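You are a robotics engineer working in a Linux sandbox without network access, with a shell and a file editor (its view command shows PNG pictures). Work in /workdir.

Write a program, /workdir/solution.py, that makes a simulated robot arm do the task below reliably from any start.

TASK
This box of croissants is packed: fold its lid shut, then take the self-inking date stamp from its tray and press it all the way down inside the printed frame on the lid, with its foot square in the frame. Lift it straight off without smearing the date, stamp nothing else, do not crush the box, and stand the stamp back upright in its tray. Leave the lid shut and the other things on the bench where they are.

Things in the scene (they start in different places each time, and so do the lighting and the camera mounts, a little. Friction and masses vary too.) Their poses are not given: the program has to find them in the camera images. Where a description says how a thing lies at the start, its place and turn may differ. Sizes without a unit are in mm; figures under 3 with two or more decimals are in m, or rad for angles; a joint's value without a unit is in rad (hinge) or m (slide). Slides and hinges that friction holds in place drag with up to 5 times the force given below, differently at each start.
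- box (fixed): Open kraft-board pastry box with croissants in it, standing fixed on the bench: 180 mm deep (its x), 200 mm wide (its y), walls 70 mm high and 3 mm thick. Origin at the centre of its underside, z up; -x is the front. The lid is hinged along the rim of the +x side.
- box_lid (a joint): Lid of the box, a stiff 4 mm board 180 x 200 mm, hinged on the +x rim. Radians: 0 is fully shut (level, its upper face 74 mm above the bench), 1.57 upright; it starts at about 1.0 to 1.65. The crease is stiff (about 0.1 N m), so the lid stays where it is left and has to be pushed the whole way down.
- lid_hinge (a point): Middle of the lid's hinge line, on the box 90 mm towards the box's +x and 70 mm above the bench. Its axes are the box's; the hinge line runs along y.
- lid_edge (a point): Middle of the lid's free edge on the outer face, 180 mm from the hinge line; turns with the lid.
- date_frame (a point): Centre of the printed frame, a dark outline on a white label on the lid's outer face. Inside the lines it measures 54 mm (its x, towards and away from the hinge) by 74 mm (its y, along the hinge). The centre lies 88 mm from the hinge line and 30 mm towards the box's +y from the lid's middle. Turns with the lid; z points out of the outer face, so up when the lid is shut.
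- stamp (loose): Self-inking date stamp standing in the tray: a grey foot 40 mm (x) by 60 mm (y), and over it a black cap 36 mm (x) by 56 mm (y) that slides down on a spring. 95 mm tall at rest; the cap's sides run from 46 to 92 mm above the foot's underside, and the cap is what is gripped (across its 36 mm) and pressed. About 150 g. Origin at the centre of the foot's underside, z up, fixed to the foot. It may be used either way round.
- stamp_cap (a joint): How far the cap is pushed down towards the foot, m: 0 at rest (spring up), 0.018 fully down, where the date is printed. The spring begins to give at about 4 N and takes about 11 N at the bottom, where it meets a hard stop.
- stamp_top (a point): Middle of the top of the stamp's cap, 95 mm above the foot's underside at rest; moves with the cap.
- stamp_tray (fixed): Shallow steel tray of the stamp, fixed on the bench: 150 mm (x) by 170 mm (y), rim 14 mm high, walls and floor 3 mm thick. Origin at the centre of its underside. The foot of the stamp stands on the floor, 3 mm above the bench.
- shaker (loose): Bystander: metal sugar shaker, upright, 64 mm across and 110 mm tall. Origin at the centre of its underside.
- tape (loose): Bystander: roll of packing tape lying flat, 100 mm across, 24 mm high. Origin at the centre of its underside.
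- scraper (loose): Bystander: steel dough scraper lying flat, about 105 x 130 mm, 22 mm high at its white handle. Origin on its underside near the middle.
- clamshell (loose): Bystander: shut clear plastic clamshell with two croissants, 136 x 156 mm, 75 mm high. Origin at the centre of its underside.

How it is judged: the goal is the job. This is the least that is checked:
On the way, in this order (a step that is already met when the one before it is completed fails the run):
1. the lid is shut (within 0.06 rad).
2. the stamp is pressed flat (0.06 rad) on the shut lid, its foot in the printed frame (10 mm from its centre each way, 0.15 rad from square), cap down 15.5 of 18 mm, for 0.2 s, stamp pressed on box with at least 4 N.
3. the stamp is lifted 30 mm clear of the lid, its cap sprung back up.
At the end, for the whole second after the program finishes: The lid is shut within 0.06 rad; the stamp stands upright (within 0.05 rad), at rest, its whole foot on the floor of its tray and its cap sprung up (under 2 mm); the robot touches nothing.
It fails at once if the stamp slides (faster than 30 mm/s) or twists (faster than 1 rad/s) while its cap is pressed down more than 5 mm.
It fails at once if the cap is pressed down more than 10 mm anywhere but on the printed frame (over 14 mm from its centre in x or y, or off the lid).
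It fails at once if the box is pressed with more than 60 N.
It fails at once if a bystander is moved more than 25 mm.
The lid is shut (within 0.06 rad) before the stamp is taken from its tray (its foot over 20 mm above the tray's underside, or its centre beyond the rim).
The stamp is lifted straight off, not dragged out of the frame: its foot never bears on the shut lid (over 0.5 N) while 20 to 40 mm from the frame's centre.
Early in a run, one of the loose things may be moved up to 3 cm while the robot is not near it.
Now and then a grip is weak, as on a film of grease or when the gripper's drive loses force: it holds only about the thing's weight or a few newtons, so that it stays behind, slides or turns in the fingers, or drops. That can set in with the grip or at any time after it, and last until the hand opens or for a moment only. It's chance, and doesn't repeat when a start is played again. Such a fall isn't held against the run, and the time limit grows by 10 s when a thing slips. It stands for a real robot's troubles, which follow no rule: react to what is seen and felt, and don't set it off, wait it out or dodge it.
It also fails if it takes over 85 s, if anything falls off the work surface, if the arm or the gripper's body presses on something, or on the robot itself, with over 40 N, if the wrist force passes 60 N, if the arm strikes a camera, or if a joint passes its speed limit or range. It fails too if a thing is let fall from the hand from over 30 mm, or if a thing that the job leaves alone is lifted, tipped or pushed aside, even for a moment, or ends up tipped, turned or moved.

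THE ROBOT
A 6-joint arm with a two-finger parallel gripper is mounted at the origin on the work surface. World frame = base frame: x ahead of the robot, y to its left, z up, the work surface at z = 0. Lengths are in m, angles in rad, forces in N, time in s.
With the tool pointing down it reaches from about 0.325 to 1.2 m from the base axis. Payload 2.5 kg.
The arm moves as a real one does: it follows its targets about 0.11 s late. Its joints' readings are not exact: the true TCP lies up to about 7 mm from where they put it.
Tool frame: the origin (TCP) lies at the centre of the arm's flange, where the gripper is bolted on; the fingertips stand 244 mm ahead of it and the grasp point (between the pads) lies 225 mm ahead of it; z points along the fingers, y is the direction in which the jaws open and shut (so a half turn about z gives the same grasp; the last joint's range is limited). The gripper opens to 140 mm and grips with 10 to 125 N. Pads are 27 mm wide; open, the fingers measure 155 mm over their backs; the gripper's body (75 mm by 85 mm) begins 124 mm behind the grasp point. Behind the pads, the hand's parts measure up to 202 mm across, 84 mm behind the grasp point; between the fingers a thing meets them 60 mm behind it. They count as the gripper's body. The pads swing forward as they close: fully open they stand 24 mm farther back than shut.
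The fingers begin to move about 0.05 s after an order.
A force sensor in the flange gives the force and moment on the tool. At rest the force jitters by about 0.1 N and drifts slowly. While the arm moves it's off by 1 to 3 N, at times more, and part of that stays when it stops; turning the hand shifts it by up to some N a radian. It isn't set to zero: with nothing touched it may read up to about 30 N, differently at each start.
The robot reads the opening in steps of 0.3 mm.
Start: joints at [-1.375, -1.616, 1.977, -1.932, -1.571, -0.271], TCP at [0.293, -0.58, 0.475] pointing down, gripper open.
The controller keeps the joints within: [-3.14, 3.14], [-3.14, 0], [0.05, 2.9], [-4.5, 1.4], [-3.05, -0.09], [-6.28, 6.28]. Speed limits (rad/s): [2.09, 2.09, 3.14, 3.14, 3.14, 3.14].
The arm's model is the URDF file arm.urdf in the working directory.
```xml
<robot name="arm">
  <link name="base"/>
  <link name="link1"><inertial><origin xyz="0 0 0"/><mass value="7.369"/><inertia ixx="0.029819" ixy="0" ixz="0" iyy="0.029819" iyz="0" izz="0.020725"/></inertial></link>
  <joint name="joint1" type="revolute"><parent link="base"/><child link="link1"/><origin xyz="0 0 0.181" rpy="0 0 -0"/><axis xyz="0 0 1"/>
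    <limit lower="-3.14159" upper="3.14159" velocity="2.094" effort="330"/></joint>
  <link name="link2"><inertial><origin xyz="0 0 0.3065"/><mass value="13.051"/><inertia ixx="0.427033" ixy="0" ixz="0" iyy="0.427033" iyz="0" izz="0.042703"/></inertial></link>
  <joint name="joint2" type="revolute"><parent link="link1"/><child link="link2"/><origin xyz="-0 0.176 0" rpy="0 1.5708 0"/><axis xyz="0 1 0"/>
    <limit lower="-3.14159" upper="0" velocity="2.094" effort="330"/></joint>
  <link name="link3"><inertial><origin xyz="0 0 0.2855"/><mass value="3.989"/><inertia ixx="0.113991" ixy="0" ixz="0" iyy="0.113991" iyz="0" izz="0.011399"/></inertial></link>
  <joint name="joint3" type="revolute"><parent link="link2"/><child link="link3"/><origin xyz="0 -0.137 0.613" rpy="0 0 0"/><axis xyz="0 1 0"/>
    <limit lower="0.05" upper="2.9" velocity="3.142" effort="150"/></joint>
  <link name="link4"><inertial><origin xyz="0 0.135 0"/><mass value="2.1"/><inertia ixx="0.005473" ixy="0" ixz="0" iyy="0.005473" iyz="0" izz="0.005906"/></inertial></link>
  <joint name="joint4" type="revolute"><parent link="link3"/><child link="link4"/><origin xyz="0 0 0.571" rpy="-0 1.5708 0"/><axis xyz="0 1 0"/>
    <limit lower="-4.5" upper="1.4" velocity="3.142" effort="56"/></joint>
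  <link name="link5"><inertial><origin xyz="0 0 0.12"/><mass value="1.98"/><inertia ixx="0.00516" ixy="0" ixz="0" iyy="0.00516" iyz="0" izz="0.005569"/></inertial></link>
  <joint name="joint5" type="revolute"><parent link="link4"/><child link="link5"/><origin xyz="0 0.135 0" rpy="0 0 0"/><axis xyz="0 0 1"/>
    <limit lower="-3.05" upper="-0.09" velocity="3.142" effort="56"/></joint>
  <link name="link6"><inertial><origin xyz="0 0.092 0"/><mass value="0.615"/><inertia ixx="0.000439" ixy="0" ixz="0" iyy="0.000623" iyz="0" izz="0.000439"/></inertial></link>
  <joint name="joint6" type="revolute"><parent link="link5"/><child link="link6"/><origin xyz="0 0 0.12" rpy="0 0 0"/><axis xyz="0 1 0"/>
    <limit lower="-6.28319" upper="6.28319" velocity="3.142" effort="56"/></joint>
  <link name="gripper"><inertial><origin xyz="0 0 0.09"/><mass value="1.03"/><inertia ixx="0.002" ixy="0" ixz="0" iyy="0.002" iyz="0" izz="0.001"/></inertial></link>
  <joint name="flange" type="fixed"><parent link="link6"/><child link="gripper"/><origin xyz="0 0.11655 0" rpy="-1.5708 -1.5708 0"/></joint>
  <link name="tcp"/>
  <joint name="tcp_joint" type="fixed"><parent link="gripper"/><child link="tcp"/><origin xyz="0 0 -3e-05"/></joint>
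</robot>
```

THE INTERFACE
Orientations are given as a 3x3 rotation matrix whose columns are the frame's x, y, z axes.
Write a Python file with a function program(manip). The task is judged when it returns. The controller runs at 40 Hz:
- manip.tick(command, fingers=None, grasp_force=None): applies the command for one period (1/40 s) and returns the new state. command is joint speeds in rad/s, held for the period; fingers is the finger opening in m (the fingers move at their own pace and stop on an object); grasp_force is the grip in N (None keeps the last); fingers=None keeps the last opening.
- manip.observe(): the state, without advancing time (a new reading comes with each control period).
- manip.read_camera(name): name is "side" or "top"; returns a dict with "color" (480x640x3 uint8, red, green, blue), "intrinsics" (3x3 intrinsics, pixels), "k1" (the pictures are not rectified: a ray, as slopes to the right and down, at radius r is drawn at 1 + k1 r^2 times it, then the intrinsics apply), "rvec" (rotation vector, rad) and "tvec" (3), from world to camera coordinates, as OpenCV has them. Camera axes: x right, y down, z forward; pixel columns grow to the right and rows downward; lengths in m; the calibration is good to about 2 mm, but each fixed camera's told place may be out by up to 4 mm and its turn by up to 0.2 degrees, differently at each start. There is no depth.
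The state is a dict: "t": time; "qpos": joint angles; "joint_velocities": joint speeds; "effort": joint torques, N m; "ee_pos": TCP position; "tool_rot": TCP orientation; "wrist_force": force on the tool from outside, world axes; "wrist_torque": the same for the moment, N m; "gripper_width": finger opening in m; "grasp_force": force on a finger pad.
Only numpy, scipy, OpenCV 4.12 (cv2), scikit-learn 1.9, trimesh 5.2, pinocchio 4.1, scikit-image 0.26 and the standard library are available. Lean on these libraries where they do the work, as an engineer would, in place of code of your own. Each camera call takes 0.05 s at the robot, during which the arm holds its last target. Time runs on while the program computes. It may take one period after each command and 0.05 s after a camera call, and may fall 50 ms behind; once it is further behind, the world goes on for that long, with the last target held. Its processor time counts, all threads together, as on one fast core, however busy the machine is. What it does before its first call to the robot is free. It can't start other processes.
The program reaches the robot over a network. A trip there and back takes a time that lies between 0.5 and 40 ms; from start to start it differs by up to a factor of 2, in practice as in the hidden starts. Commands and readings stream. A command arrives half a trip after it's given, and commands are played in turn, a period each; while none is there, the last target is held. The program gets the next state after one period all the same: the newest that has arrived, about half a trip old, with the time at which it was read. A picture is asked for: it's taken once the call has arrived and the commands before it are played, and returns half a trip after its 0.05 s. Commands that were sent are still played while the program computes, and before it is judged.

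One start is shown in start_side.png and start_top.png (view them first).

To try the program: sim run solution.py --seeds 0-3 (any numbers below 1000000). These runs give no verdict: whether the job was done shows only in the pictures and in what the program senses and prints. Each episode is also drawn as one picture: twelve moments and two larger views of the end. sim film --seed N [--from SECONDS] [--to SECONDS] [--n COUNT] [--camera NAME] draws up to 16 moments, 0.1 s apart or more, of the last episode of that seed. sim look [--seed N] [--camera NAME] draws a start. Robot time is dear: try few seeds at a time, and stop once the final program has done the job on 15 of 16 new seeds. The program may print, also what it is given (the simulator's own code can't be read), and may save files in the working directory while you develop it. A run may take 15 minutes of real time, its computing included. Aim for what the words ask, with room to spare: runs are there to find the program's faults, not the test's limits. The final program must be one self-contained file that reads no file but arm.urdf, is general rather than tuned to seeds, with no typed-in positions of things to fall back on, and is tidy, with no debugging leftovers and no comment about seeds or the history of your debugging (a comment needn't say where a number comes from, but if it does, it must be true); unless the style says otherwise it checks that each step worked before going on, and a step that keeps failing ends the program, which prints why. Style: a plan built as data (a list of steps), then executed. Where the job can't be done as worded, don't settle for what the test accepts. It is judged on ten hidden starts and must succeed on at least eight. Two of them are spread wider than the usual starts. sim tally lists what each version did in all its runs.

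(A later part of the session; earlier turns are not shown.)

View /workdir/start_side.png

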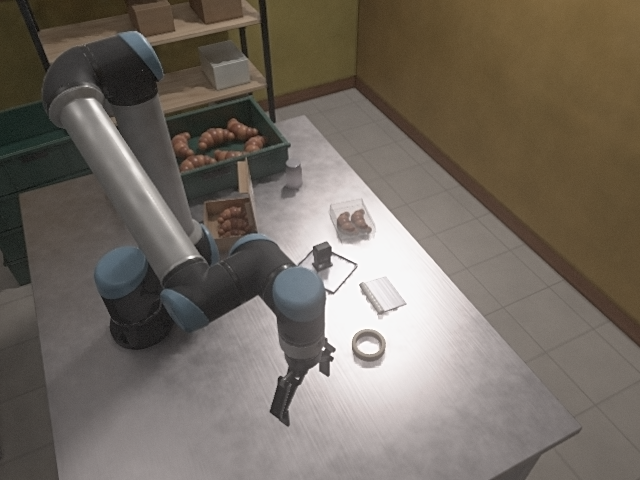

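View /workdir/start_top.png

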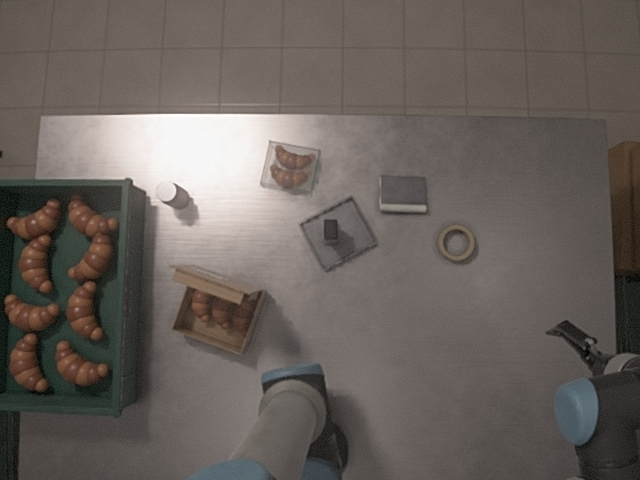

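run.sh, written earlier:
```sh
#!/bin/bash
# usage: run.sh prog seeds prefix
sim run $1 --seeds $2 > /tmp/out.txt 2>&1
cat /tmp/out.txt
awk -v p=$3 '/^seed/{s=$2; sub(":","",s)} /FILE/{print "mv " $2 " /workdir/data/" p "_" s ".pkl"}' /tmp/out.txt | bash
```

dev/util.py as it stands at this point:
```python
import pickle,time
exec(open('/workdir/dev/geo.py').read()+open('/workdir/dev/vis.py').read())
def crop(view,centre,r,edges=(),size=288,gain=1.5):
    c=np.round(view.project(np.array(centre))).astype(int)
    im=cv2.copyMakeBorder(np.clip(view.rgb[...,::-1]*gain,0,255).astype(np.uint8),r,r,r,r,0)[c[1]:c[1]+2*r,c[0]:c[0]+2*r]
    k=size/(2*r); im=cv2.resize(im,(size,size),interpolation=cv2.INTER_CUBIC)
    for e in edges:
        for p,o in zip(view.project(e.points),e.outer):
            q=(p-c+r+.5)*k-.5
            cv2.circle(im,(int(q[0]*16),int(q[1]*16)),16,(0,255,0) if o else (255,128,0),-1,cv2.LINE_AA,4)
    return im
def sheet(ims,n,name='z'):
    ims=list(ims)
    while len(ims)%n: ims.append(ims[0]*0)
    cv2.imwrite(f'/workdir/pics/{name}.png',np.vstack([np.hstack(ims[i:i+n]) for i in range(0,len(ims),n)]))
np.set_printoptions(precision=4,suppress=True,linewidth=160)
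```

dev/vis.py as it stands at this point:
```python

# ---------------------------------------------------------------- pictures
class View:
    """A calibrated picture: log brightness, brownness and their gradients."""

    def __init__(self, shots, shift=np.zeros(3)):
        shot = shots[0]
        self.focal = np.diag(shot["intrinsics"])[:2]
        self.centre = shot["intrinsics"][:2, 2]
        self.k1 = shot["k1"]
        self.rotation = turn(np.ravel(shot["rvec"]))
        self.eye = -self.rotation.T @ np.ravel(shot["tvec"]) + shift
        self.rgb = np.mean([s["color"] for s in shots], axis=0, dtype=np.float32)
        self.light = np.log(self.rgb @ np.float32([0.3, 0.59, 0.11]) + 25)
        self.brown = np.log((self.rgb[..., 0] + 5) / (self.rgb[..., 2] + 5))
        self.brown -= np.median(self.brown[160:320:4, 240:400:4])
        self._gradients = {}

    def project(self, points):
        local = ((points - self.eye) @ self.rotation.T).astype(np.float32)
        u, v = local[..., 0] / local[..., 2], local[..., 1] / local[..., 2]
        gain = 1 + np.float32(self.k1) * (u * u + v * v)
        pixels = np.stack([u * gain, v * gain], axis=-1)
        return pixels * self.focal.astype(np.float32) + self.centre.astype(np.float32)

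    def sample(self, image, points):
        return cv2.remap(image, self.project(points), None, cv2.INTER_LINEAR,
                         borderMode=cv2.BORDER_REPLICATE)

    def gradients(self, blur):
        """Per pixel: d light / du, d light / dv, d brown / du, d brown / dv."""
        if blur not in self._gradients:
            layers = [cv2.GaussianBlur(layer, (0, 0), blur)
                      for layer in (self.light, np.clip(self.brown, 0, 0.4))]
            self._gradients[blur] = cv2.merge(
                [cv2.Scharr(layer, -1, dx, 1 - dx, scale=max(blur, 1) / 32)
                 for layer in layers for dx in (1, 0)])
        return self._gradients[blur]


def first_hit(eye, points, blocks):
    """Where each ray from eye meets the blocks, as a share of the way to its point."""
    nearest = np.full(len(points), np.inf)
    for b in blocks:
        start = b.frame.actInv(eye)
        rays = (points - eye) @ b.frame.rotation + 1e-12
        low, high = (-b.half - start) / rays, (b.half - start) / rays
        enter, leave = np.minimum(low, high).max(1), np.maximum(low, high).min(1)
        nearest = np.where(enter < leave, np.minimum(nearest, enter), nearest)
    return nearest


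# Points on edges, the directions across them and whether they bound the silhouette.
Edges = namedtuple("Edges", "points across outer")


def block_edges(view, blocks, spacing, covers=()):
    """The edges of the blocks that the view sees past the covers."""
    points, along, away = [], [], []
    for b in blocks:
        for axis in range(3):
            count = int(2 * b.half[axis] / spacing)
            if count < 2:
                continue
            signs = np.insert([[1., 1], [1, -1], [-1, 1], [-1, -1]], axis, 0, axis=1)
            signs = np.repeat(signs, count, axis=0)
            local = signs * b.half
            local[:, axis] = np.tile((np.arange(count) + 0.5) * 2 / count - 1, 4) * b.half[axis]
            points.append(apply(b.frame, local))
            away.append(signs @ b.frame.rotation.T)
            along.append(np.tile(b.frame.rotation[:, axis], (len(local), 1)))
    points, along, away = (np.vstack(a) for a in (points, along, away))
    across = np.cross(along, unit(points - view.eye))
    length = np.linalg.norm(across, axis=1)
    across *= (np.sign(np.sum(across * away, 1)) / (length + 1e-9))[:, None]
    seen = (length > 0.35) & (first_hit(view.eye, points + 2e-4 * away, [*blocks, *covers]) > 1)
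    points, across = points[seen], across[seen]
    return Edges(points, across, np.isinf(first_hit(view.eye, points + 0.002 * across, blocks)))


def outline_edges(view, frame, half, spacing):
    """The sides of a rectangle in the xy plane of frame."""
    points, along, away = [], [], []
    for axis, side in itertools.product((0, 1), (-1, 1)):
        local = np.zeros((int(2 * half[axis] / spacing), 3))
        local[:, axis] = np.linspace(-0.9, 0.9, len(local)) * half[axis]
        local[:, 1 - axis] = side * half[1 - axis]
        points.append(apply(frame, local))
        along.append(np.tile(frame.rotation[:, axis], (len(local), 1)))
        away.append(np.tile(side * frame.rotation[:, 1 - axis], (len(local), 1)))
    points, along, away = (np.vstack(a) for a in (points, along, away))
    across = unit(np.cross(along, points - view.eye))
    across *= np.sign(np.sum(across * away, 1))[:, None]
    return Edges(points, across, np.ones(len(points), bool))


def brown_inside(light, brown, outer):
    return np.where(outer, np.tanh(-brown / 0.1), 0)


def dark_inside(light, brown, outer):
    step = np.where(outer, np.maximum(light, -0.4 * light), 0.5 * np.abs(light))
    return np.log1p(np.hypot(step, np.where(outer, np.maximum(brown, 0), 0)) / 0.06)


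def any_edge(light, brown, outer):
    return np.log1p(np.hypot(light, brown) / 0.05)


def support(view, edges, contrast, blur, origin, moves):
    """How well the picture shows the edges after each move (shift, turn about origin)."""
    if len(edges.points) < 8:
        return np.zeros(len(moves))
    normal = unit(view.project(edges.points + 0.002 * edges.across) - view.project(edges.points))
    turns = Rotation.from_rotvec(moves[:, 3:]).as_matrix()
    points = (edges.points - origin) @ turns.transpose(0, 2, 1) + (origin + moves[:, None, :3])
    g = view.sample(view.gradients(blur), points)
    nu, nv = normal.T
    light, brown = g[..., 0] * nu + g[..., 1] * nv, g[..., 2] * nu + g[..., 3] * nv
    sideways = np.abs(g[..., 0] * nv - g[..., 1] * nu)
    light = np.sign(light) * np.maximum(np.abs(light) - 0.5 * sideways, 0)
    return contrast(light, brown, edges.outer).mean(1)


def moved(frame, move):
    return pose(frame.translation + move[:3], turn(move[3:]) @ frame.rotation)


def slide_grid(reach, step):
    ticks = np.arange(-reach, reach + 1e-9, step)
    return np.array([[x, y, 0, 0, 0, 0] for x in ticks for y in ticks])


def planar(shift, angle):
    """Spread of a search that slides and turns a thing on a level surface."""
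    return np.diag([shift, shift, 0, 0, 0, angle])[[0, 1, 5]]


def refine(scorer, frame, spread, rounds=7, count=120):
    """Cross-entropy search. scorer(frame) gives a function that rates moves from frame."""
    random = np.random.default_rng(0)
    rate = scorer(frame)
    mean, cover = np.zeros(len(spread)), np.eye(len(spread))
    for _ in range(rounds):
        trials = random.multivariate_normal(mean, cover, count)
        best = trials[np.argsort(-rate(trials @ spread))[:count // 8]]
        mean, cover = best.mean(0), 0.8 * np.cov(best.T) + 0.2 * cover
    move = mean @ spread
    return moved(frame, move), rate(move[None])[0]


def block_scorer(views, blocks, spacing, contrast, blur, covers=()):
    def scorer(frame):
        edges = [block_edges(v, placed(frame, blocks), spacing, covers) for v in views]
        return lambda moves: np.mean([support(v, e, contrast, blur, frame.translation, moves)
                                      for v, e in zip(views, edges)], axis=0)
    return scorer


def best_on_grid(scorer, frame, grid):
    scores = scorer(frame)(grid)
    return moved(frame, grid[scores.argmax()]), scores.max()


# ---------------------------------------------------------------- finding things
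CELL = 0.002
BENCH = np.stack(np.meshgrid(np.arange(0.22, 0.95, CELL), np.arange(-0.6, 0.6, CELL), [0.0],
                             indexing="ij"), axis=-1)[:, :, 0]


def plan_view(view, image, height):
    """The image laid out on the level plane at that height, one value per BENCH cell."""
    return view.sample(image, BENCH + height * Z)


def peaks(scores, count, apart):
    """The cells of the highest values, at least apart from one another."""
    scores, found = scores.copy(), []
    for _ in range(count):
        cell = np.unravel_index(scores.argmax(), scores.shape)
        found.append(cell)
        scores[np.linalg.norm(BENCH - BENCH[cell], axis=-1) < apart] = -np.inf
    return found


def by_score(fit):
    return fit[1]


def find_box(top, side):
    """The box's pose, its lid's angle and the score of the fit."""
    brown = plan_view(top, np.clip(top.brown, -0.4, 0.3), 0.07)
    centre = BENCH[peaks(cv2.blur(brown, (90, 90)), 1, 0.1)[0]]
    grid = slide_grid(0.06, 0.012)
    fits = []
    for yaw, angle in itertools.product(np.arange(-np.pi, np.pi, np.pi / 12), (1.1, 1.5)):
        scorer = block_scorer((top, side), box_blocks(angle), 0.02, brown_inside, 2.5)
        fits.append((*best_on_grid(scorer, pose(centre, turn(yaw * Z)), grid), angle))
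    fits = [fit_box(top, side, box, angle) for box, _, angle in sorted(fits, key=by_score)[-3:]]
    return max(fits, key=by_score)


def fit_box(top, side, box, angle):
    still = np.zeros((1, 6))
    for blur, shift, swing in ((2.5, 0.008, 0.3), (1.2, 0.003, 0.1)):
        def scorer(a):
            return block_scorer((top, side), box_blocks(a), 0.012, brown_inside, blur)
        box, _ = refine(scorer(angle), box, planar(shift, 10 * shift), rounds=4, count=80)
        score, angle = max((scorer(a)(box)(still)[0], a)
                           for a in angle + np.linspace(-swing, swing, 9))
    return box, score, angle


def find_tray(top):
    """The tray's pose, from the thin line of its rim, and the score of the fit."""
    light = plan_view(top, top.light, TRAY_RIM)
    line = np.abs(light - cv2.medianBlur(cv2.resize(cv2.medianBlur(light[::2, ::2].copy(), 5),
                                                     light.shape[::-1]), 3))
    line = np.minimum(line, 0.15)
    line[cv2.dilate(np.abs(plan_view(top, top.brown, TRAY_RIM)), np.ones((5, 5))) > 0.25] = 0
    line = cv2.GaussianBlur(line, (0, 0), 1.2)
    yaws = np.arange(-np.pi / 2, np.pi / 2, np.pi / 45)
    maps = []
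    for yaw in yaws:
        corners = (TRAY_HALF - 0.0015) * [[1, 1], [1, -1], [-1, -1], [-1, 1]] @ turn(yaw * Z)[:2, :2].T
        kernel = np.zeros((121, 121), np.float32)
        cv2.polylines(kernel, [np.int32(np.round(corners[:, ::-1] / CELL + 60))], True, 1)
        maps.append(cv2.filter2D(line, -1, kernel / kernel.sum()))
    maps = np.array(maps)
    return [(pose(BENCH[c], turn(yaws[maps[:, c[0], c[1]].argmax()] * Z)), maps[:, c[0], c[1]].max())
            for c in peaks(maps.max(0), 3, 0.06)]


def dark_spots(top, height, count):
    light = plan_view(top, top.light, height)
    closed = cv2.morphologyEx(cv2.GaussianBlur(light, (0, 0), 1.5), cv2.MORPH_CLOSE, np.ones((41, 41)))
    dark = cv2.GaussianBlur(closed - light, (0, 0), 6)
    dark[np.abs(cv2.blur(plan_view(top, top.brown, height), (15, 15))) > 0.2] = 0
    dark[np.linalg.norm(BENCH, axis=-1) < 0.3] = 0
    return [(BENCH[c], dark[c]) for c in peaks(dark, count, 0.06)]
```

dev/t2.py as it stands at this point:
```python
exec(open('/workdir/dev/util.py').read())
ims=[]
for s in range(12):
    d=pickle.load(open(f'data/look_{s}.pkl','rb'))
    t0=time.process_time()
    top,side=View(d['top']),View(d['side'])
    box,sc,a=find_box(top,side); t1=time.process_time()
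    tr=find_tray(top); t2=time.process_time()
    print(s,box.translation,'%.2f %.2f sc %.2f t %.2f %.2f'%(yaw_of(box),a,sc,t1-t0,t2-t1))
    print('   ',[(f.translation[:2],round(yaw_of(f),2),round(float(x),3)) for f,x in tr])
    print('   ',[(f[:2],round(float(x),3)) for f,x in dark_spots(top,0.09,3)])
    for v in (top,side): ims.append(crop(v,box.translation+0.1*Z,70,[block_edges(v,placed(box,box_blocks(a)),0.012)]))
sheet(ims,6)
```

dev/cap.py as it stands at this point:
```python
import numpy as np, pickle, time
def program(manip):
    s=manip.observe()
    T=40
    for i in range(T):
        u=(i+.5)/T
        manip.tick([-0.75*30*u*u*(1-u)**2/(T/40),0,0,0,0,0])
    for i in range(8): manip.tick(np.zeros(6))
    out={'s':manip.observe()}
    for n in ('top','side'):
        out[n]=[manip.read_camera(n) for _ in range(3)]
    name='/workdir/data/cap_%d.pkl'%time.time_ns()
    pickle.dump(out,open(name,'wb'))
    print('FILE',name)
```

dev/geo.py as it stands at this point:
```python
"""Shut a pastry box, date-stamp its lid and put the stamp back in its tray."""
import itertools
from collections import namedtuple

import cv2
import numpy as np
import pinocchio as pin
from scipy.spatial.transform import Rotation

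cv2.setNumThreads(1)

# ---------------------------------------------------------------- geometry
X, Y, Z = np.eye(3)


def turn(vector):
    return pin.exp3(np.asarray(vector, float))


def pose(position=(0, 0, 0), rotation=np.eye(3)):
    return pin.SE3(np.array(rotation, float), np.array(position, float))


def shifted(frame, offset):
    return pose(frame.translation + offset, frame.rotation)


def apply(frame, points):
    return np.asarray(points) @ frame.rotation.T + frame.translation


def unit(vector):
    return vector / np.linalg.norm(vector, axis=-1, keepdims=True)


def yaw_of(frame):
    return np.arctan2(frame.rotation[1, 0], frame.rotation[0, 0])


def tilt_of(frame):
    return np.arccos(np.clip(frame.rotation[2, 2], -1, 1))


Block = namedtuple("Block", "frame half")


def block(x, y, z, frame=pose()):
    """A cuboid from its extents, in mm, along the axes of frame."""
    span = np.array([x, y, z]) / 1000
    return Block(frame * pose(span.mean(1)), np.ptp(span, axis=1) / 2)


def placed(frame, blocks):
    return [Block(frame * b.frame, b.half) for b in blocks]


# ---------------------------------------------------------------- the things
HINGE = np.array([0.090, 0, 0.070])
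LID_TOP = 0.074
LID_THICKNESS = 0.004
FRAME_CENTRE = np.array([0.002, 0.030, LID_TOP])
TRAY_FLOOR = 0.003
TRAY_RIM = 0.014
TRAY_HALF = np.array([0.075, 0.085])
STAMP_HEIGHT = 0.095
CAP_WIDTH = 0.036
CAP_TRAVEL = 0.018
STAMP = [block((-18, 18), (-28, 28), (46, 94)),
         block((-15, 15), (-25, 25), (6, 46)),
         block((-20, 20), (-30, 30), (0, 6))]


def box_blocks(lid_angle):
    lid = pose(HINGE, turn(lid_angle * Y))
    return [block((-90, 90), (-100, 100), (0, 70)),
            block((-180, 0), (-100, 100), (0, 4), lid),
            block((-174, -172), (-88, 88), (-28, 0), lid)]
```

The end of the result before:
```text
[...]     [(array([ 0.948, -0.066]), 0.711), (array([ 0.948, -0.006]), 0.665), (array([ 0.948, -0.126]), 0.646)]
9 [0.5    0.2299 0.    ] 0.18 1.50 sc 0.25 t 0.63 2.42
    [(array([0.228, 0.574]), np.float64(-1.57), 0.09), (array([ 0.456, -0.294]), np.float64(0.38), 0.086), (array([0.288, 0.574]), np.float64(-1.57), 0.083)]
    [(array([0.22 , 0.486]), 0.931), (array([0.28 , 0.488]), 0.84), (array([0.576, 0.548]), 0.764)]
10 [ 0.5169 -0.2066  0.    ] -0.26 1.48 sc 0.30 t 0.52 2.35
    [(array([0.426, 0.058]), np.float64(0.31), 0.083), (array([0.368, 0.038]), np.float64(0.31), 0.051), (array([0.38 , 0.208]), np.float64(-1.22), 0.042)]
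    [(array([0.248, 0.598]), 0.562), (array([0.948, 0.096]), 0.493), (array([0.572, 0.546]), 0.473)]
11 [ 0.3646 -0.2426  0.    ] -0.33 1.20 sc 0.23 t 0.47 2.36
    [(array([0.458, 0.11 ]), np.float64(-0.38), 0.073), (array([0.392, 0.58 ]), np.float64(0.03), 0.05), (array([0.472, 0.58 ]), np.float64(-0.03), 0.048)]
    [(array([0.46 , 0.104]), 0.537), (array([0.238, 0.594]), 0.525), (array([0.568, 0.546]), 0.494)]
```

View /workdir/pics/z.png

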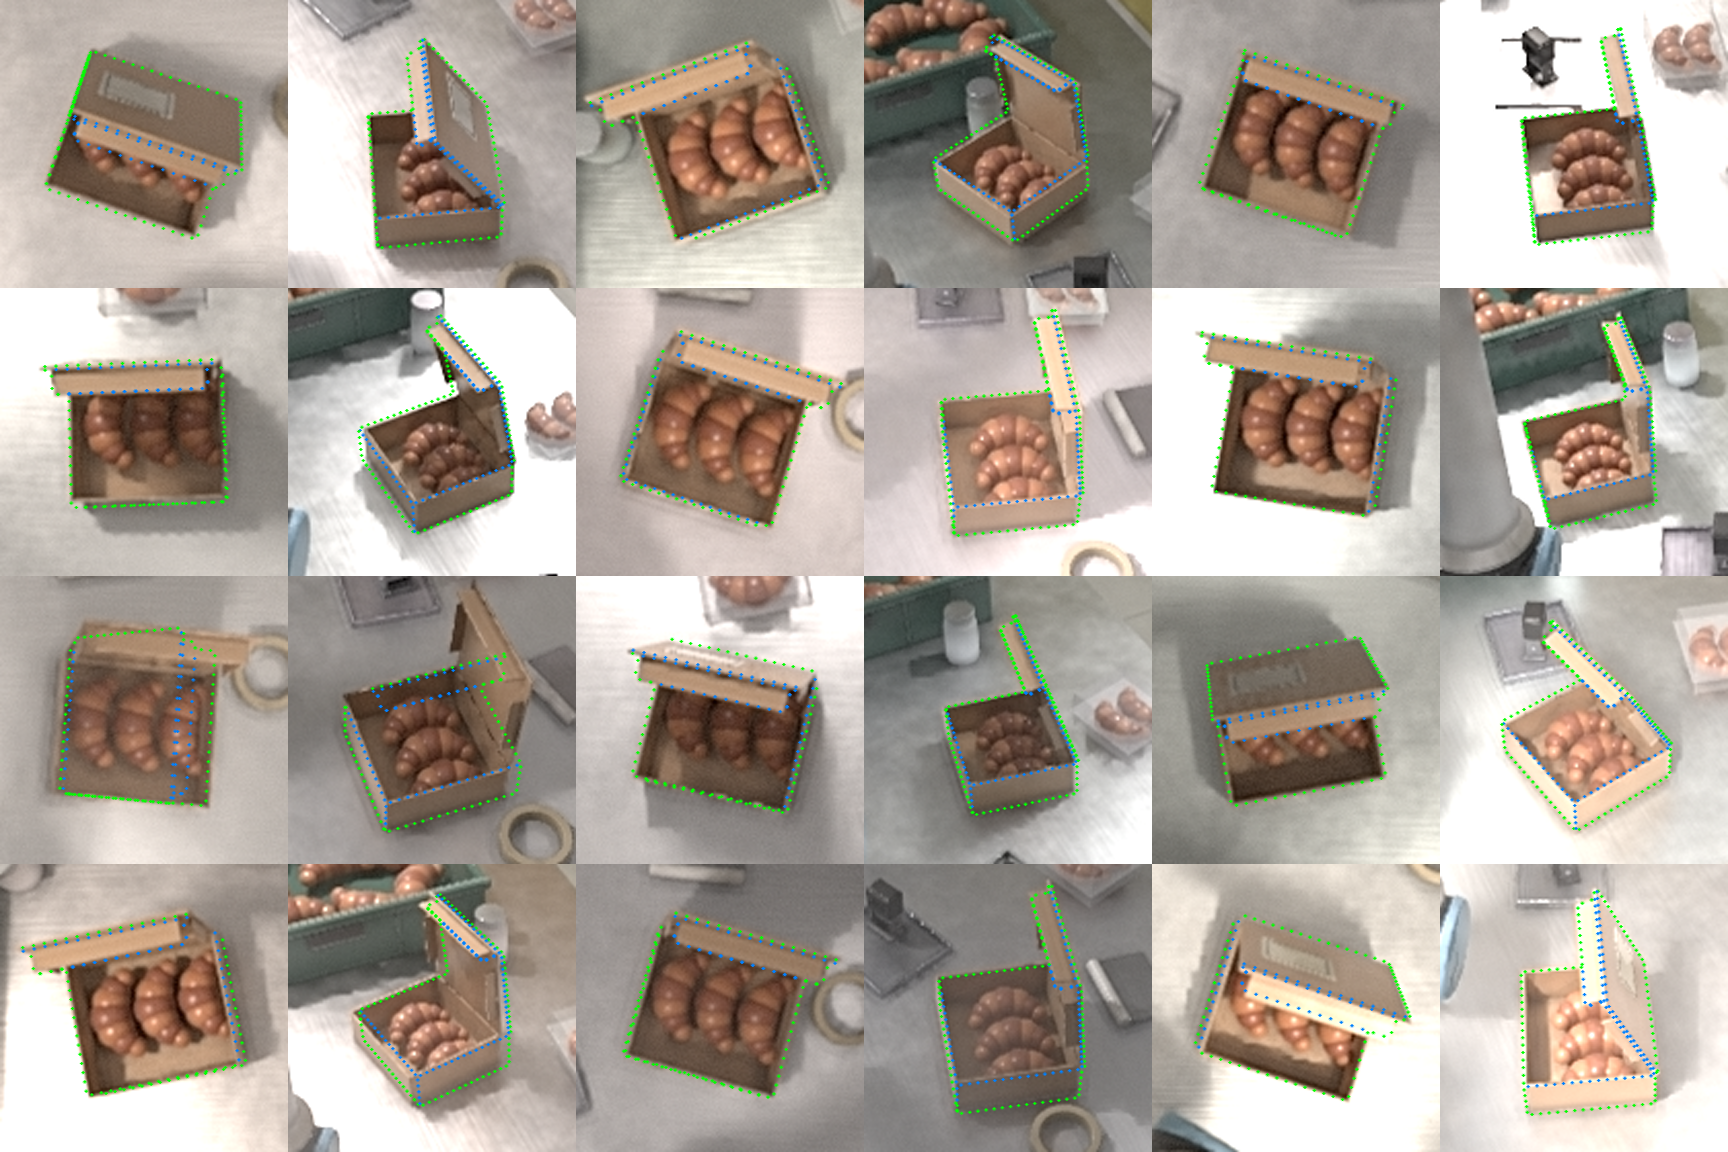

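```bash
cd /workdir; python - <<'E'
s=open('dev/vis.py').read()
s=s[:s.index('# ---------------------------------------------------------------- finding things')]
s=s.replace("""    return np.where(outer, np.tanh(-brown / 0.1), 0)""","""    return np.tanh(-brown / 0.06) * outer / outer.mean()""")
s+='''# ---------------------------------------------------------------- finding things
CELL = 0.003
BENCH = np.stack(np.meshgrid(np.arange(0.15, 0.93, CELL), np.arange(-0.6, 0.6, CELL), [0.0],
                             indexing="ij"), axis=-1)[:, :, 0]
STILL = np.zeros((1, 6))


def plan_view(view, image, height):
    """The image laid out on the level plane at that height, one value per BENCH cell."""
    return view.sample(image, BENCH + height * Z)


def peaks(scores, count, apart):
    """The cells of the highest values, at least apart from one another."""
    scores, found = scores.copy(), []
    for _ in range(count):
        cell = np.unravel_index(scores.argmax(), scores.shape)
        found.append(cell)
        scores[np.linalg.norm(BENCH - BENCH[cell], axis=-1) < apart] = -np.inf
    return found


def by_score(fit):
    return fit[1]


def find_box(top, side):
    """The box's pose, the score of the fit and the lid's angle."""
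    brown = plan_view(top, np.clip(top.brown, -0.4, 0.3), HINGE[2])
    centre = BENCH[peaks(cv2.blur(brown, (60, 60)), 1, 0.1)[0]]
    grid = slide_grid(0.06, 0.012)
    fits = []
    for yaw, angle in itertools.product(np.arange(-np.pi, np.pi, 0.22), (1.0, 1.3, 1.6)):
        scorer = block_scorer((top, side), box_blocks(angle), 0.025, brown_inside, 3)
        fits.append((*best_on_grid(scorer, pose(centre, turn(yaw * Z)), grid), angle))
    fits = [fit_box(top, side, box, angle) for box, _, angle in sorted(fits, key=by_score)[-5:]]
    return max(fits, key=by_score)


def fit_box(top, side, box, angle):
    """Improve the box's pose and the lid's angle in turn."""
    for blur, shift, swing in ((3, 0.008, 0.24), (2, 0.004, 0.1)):
        def scorer(a):
            return block_scorer((top, side), box_blocks(a), 0.014, brown_inside, blur)
        box, _ = refine(scorer(angle), box, planar(shift, 10 * shift), rounds=4, count=80)
        score, angle = max((scorer(a)(box)(STILL)[0], a)
                           for a in angle + np.linspace(-swing, swing, 7))
    return box, score, angle


def find_tray(top):
    """The tray's pose, from the thin line of its rim, and how clear its sides are."""
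    grey = np.uint8(np.clip((plan_view(top, top.light, TRAY_RIM - 0.003) - 3.2) * 100, 0, 255))
    line = np.minimum(cv2.absdiff(grey, cv2.medianBlur(grey, 9)), 15).astype(np.float32) / 15
    tint = np.abs(cv2.blur(plan_view(top, top.brown, TRAY_RIM), (3, 3)))
    line[cv2.dilate(tint, np.ones((5, 5))) > 0.2] = 0
    line = cv2.GaussianBlur(line, (0, 0), 0.8)
    middle = np.array(line.shape) / 2
    best = (None, -1)
    for yaw in np.arange(-np.pi / 2, np.pi / 2, 0.05):
        rotation = turn(yaw * Z)[:2, :2]
        size = 440
        corner = middle - rotation @ [size / 2, size / 2]
        square = cv2.warpAffine(line, np.c_[rotation[::-1, ::-1], corner[::-1]], (size, size),
                                flags=cv2.INTER_LINEAR | cv2.WARP_INVERSE_MAP)
        a, b = np.round((TRAY_HALF - 0.002) / CELL).astype(int)
        ends, flanks = cv2.blur(square, (2 * b + 1, 1)), cv2.blur(square, (1, 2 * a + 1))
        score = (ends[:-2 * a, b:-b] * ends[2 * a:, b:-b]
                 * flanks[a:-a, :-2 * b] * flanks[a:-a, 2 * b:])
        cell = np.unravel_index(score.argmax(), score.shape)
        if score[cell] > best[1]:
            place = (corner + rotation @ np.add(cell, (a, b))) * CELL
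            best = pose(BENCH[0, 0] + [*place, 0], turn(yaw * Z)), score[cell]
    return best[0], best[1] ** 0.25


def find_standing_stamp(top, side, around, reach):
    """The pose of an upright stamp within reach of a point on its support, and the score."""
    coarse = block_scorer((top, side), STAMP, 0.008, dark_inside, 1.5)
    grid = slide_grid(reach, 0.005)
    fits = [best_on_grid(coarse, pose(around, turn(yaw * Z)), grid)
            for yaw in np.arange(0, np.pi, np.pi / 12)]
    fits = [refine(coarse, stamp, planar(0.004, 0.15), 4) for stamp, _ in sorted(fits, key=by_score)[-3:]]
    fine = block_scorer((top,), STAMP, 0.004, dark_inside, 0.7)
    return refine(fine, max(fits, key=by_score)[0], planar(0.003, 0.08))
'''
open('dev/vis.py','w').write(s)
E
cat > dev/t2.py <<'E'
exec(open('/workdir/dev/util.py').read())
ims=[]
for s in range(12):
    d=pickle.load(open(f'data/look_{s}.pkl','rb'))
    t0=time.process_time()
    top,side=View(d['top']),View(d['side'])
    box,sc,a=find_box(top,side); t1=time.process_time()
    tr,ts=find_tray(top); t2=time.process_time()
    st,ss=find_standing_stamp(top,side,tr.translation+TRAY_FLOOR*Z,0.07);t3=time.process_time()
    print(s,box.translation,'%.2f %.2f sc %.2f t %.2f %.2f %.2f'%(yaw_of(box),a,sc,t1-t0,t2-t1,t3-t2),tr.translation,'%.2f %.2f'%(ts,ss),tr.actInv(st.translation))
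    ims.append(crop(top,tr.translation+0.01*Z,48,[outline_edges(top,shifted(tr,0.014*Z),TRAY_HALF,0.01)]))
    for v in (top,side): ims.append(crop(v,st.translation+0.05*Z,24,[block_edges(v,placed(st,STAMP),0.004)]))
sheet(ims,6)
E
OMP_NUM_THREADS=1 python dev/t2.py
```

View /workdir/pics/z.png

```text
0 [ 0.4744 -0.1692  0.    ] -0.34 1.00 sc 0.80 t 0.76 0.18 0.31 [0.5278 0.2898 0.    ] 0.80 0.81 [0.0284 0.0223 0.003 ]
1 [0.5161 0.2539 0.    ] 0.36 1.57 sc 0.67 t 0.72 0.19 0.28 [ 0.5264 -0.0376  0.    ] 0.65 0.76 [ 0.0123 -0.0069  0.003 ]
2 [ 0.5171 -0.0969  0.    ] -0.31 1.38 sc 0.86 t 0.69 0.18 0.23 [0.5492 0.1602 0.    ] 0.81 0.88 [-0.0008  0.0013  0.003 ]
3 [0.5327 0.0972 0.    ] 0.04 1.33 sc 0.81 t 0.70 0.18 0.25 [ 0.5061 -0.2448  0.    ] 0.57 0.62 [-0.025 -0.002  0.003]
4 [ 0.5171 -0.2397  0.    ] -0.30 1.52 sc 0.84 t 0.70 0.18 0.24 [0.6119 0.1594 0.    ] 0.69 0.81 [-0.0134 -0.0114  0.003 ]
5 [0.392  0.2138 0.    ] -0.17 1.60 sc 0.84 t 0.73 0.19 0.25 [ 0.475  -0.0814  0.    ] 0.56 0.61 [0.0367 0.0147 0.003 ]
6 [ 0.5172 -0.2843  0.    ] -0.07 1.60 sc 0.78 t 0.74 0.20 0.25 [0.6159 0.0691 0.    ] 0.53 0.63 [ 0.012  -0.0126  0.003 ]
7 [0.5703 0.1136 0.    ] -0.21 1.27 sc 0.81 t 0.75 0.20 0.27 [ 0.4303 -0.1801  0.    ] 0.61 0.69 [-0.0033 -0.0028  0.003 ]
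8 [ 0.4926 -0.0827  0.    ] 0.19 1.11 sc 0.77 t 0.72 0.19 0.24 [0.524  0.2165 0.    ] 0.54 0.73 [-0.0028 -0.0227  0.003 ]
9 [0.4954 0.2336 0.    ] 0.17 1.52 sc 0.70 t 0.71 0.18 0.25 [ 0.4561 -0.2924  0.    ] 0.61 0.80 [-0.0041  0.0032  0.003 ]
10 [ 0.5142 -0.2039  0.    ] -0.25 1.49 sc 0.77 t 0.73 0.19 0.28 [0.4219 0.0579 0.    ] 0.65 0.68 [0.0291 0.0272 0.003 ]
11 [ 0.3646 -0.2444  0.    ] -0.33 1.16 sc 0.74 t 0.72 0.17 0.24 [0.4581 0.1123 0.    ] 0.55 1.08 [ 0.0068 -0.0087  0.003 ]
```

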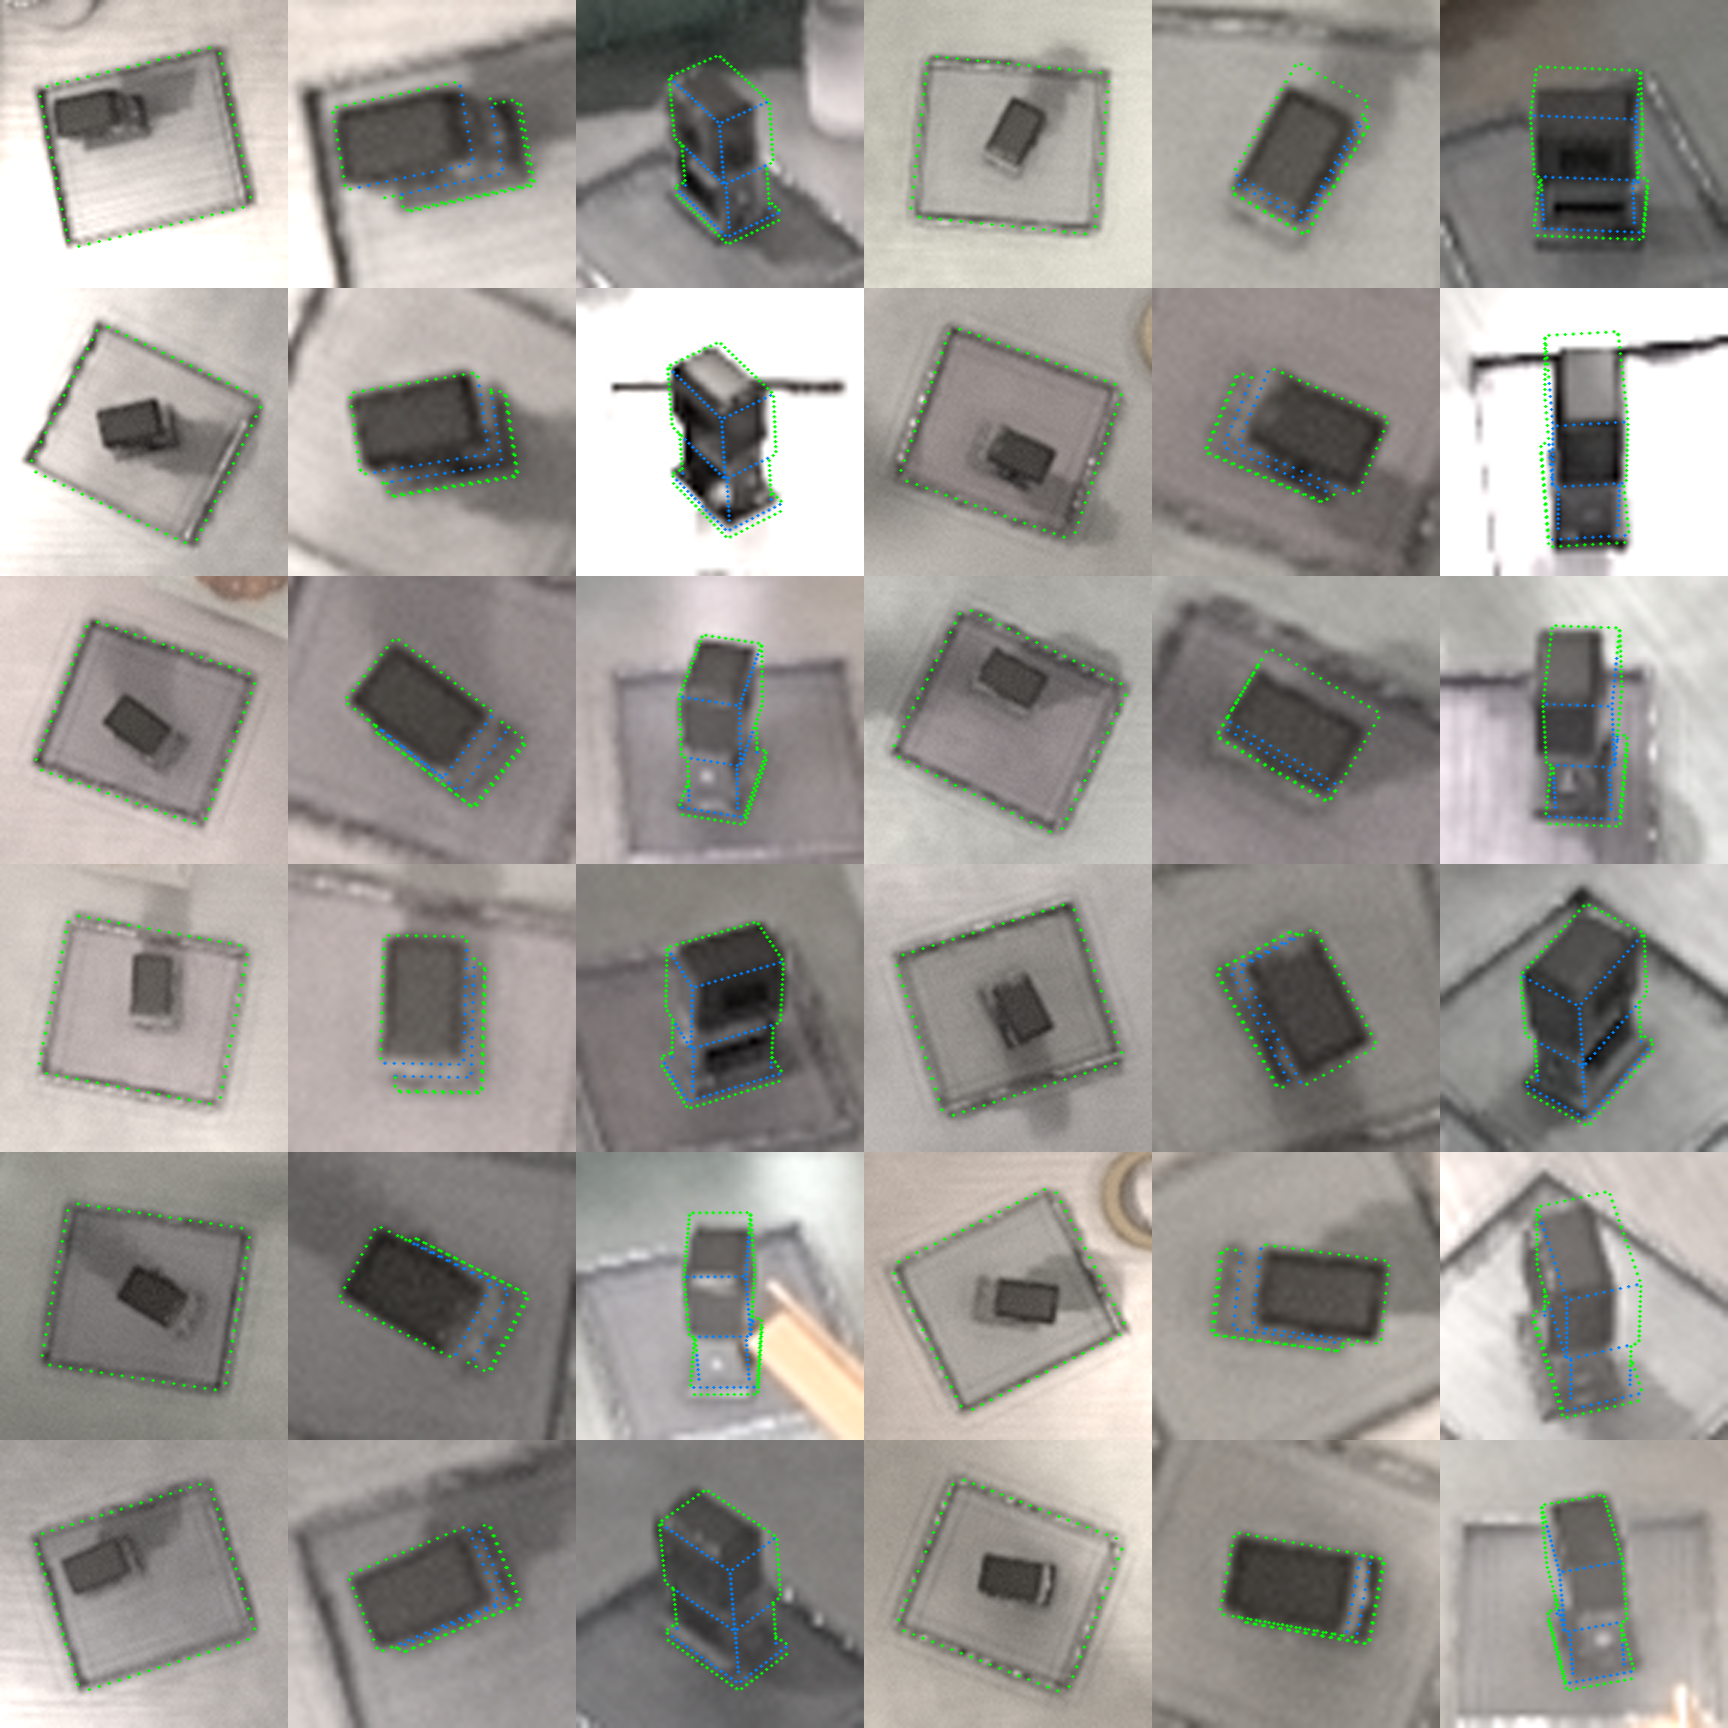

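```bash
cd /workdir; cat > dev/arm.py <<'E'


# ---------------------------------------------------------------- the arm
DT = 1 / 40
GRASP_POINT = pose(0.225 * Z)
FINGERTIP = 0.019
HALF_PAD = 0.0135
JOINT_LOW = np.array([-3.14, -3.14, 0.05, -4.5, -3.05, -6.28]) + 0.03
JOINT_HIGH = np.array([3.14, 0, 2.9, 1.4, -0.09, 6.28]) - 0.03
JOINT_SPEED = 0.7 * np.array([2.09, 2.09, 3.14, 3.14, 3.14, 3.14])


class StepFailed(Exception):
    """A step did not have its effect."""


def ease(count):
    u = np.arange(1, count + 1) / count
    return u ** 3 * (10 - 15 * u + 6 * u * u)


def hand_down(position, jaw_yaw):
    """The hand pointing down, its jaws opening along the heading jaw_yaw."""
    jaw = turn(jaw_yaw * Z) @ X
    return pose(position, np.c_[np.cross(jaw, -Z), jaw, -Z])


class Arm:
    """Moves the hand: the tool frame, taken at the grasp point."""

    def __init__(self, manip):
        self.model = pin.buildModelFromUrdf("arm.urdf")
        self.data = self.model.createData()
        self.tcp = self.model.getFrameId("tcp")
        self.manip = manip
        self.state = manip.observe()
        self.q = np.array(self.state["qpos"])

    def forward(self, q):
        pin.framesForwardKinematics(self.model, self.data, q)
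        return self.data.oMf[self.tcp] * GRASP_POINT

    def inverse(self, hand, q):
        goal = hand * GRASP_POINT.inverse()
        for _ in range(30):
            jacobian = pin.computeFrameJacobian(self.model, self.data, q, self.tcp)
            error = pin.log6((self.forward(q) * GRASP_POINT.inverse()).actInv(goal)).vector
            if np.linalg.norm(error) < 1e-6 and np.all((JOINT_LOW < q) & (q < JOINT_HIGH)):
                return q
            step = np.linalg.solve(jacobian.T @ jacobian + 1e-6 * np.eye(6), jacobian.T @ error)
            q = q + step / max(1, np.abs(step).max() / 0.4)
        raise StepFailed(f"the arm cannot reach {np.round(hand.translation, 3)}")

    @property
    def target(self):
        return self.forward(self.q)

    @property
    def hand(self):
        return self.forward(np.array(self.state["qpos"]))

    @property
    def width(self):
        return self.state["gripper_width"]

    def tick(self, q=None, **fingers):
        speed = np.zeros(6) if q is None else np.clip((q - self.q) / DT, -JOINT_SPEED, JOINT_SPEED)
        self.q = self.q + speed * DT
        self.state = self.manip.tick(speed, **fingers)

    def wait(self, seconds):
        """Hold still and return the mean wrist force of the last readings."""
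        forces = []
        for _ in range(round(seconds / DT)):
            self.tick()
            forces.append(self.state["wrist_force"])
        return np.mean(forces[-4:], axis=0)

    def fingers(self, opening, force=None):
        """Move the fingers and wait until they stop."""
        self.tick(fingers=opening, grasp_force=force)
        widths = []
        while len(widths) < 8 or (np.ptp(widths[-5:]) > 4e-4 and len(widths) < 100):
            self.tick()
            widths.append(self.width)

    def follow(self, joints, seconds, stop=None):
        """Play a joint path smoothly, slower if the joints need it. True if stop() cut it short."""
        joints = np.vstack([self.q, joints])
        knots = np.linspace(0, 1, len(joints))
        needed = 1.9 * np.max(np.abs(np.diff(joints, axis=0)) * (len(joints) - 1) / JOINT_SPEED)
        for q in CubicSpline(knots, joints)(ease(int(max(seconds, needed) / DT) + 1)):
            self.tick(q)
            if stop and stop():
                return True
        return False

    def trace(self, hands, seconds, stop=None):
        joints = [self.q]
        for hand in hands:
            joints.append(self.inverse(hand, joints[-1]))
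        return self.follow(joints[1:], seconds, stop)

    def line(self, goal, speed=0.3, stop=None):
        """Move the hand straight to goal at that mean speed, or slower on a short way."""
        start = self.target
        shift, swing = goal.translation - start.translation, pin.log3(goal.rotation @ start.rotation.T)
        length = np.linalg.norm(shift)
        seconds = max(length / speed, 2 * np.sqrt(length), 0.9 * np.sqrt(np.linalg.norm(swing)), 0.25)
        return self.trace([moved(start, u * np.r_[shift, swing]) for u in np.linspace(0, 1, 13)[1:]],
                          seconds, stop)

    def creep(self, offset, speed, stop):
        """Shift the hand at a steady speed until stop() holds. True if it did."""
        start = self.target
        for u in np.linspace(0, 1, int(np.linalg.norm(offset) / speed / DT) + 2)[1:]:
            self.tick(self.inverse(shifted(start, u * offset), self.q))
            if stop():
                return True
        return False
E
sed -i 's/^from scipy.spatial/from scipy.interpolate import CubicSpline\nfrom scipy.spatial/' dev/geo.py
cat > dev/explore_tail.py <<'E'

import pickle,time
def program(manip):
    arm=Arm(manip); out={'log':[],'pics':{}}
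    tk=arm.tick; tag=['']
    def tick(*a,**k):
        tk(*a,**k); out['log'].append((tag[0],arm.q.copy(),arm.state))
    arm.tick=tick
    def look(name,n=2):
        sh=[[manip.read_camera(c) for _ in range(n)] for c in ('top','side')]
        out['pics'][name]=(sh,arm.state,arm.hand.homogeneous)
        return View(sh[0]),View(sh[1])
    def near(yaw):
        cur=np.arctan2(*arm.target.rotation[[1,0],1]); return cur+(yaw-cur+np.pi/2)%np.pi-np.pi/2
    try:
        ql=arm.q.copy(); ql[0]=-2.125
        arm.tick(fingers=0.0,grasp_force=20)
        arm.follow([ql],1.0); arm.wait(.2)
        top,side=look('open'); box,sc,a=find_box(top,side); print(box.translation,a,arm.state['t'])
        def hp(th): return hand_down(apply(box,HINGE+turn(th*Y)@[-.14,0,.004]+[HALF_PAD,0,FINGERTIP]),yaw_of(box)-np.pi/2)
        h=hp(a+.28); h0=shifted(h,(0.31-h.translation[2])*Z)
        q=arm.q.copy(); q[0]=np.arctan2(h.translation[1],h.translation[0])-.3
        qm=arm.inverse(shifted(arm.target,.06*Z),arm.q)
        arm.follow([qm],.5)
        tag[0]='swing';arm.follow([arm.inverse(h0,q)],1.5)
        arm.line(h)
        tag[0]='arc';arm.trace([hp(t) for t in np.linspace(a+.28,.1,16)[1:]],2.5)
        f0=arm.wait(.3);tag[0]='shut'
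        print(arm.creep(-.03*Z,.01,lambda:arm.state['wrist_force'][2]-f0[2]>8),arm.hand.translation)
        arm.wait(.4)
        tag[0]='';arm.line(shifted(arm.target,.15*Z)); arm.tick(fingers=.07)
        arm.follow([ql],1.5); arm.wait(.2)
        top,side=look('shut'); tr,_=find_tray(top)
        st,_=find_standing_stamp(top,side,tr.translation+.003*Z,.07)
        out['box']=box.homogeneous; out['st']=st.homogeneous
        q=arm.q.copy(); q[0]=np.arctan2(st.translation[1],st.translation[0])-.3
        yw=(yaw_of(st)+np.pi/2)%np.pi-np.pi/2
        g=hand_down(st.translation+.07*Z,yw)
        arm.follow([arm.inverse(shifted(g,.1*Z),q)],1.5); arm.wait(.2); look('above')
        tag[0]='down';arm.line(g,.08); arm.wait(.2); look('around')
        tag[0]='grip';arm.fingers(0.0,40); arm.wait(.3); look('gripped');print(arm.width,arm.state['grasp_force'])
        tag[0]='lift';arm.line(shifted(g,.14*Z)); arm.wait(.5); look('lifted')
        qq=arm.q.copy()
        tag[0]=''
        arm.line(hand_down([.6,-.05,.45],0))
        arm.line(pose([.72,-.05,.8],turn(-np.pi/2*Y)@hand_down([0,0,0],0).rotation))
        for k in range(4):
            arm.wait(.3);look('show%d'%k,2)
            q=arm.q.copy();q[5]+=np.pi/4
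            if k<3: arm.follow([q],.8)
        arm.follow([qq],3)
        f=hand_down(apply(box,FRAME_CENTRE)+.07*Z,yaw_of(box))
        arm.line(shifted(f,.07*Z)); arm.wait(.3); look('high');arm.line(shifted(f,.012*Z)); f0=arm.wait(.4); look('hover')
        tag[0]='press'
        arm.creep(-.04*Z,.006,lambda:arm.state['wrist_force'][2]-f0[2]>17); arm.wait(.6); look('pressed')
        tag[0]='up';arm.line(shifted(f,.07*Z),.05); arm.wait(.4);look('after')
        tag[0]='';arm.line(shifted(g,.14*Z)); arm.line(shifted(g,.002*Z),.08); arm.fingers(.07); arm.line(shifted(g,.14*Z))
        arm.follow([ql],1.5); arm.wait(.2); look('end')
    finally:
        name='/workdir/data/cap_%d.pkl'%time.time_ns(); pickle.dump(out,open(name,'wb')); print('FILE',name)
E
cat dev/geo.py dev/vis.py dev/arm.py dev/explore_tail.py > dev/explore.py; dev/run.sh dev/explore.py 0-0 ex
```

```text
seed 0: ran (52.5 s, 1.03 s of it while the program computed)
  peaks (forces smoothed over 0.04 s; joint_speed as a share of its limit): {'wrist_N': 30.94, 'joint_speed': 0.68}
  printed:
    [ 0.47444174 -0.16919752  0.        ] 1.0 1.25
    True [ 0.4410597  -0.15756231  0.09586548]
    0.035148 43.54164004325867
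    FILE /workdir/data/cap_1799218725553566777.pkl
seed 0 drawn, picture: /workdir/pics/film_14_0.png
1 run
```

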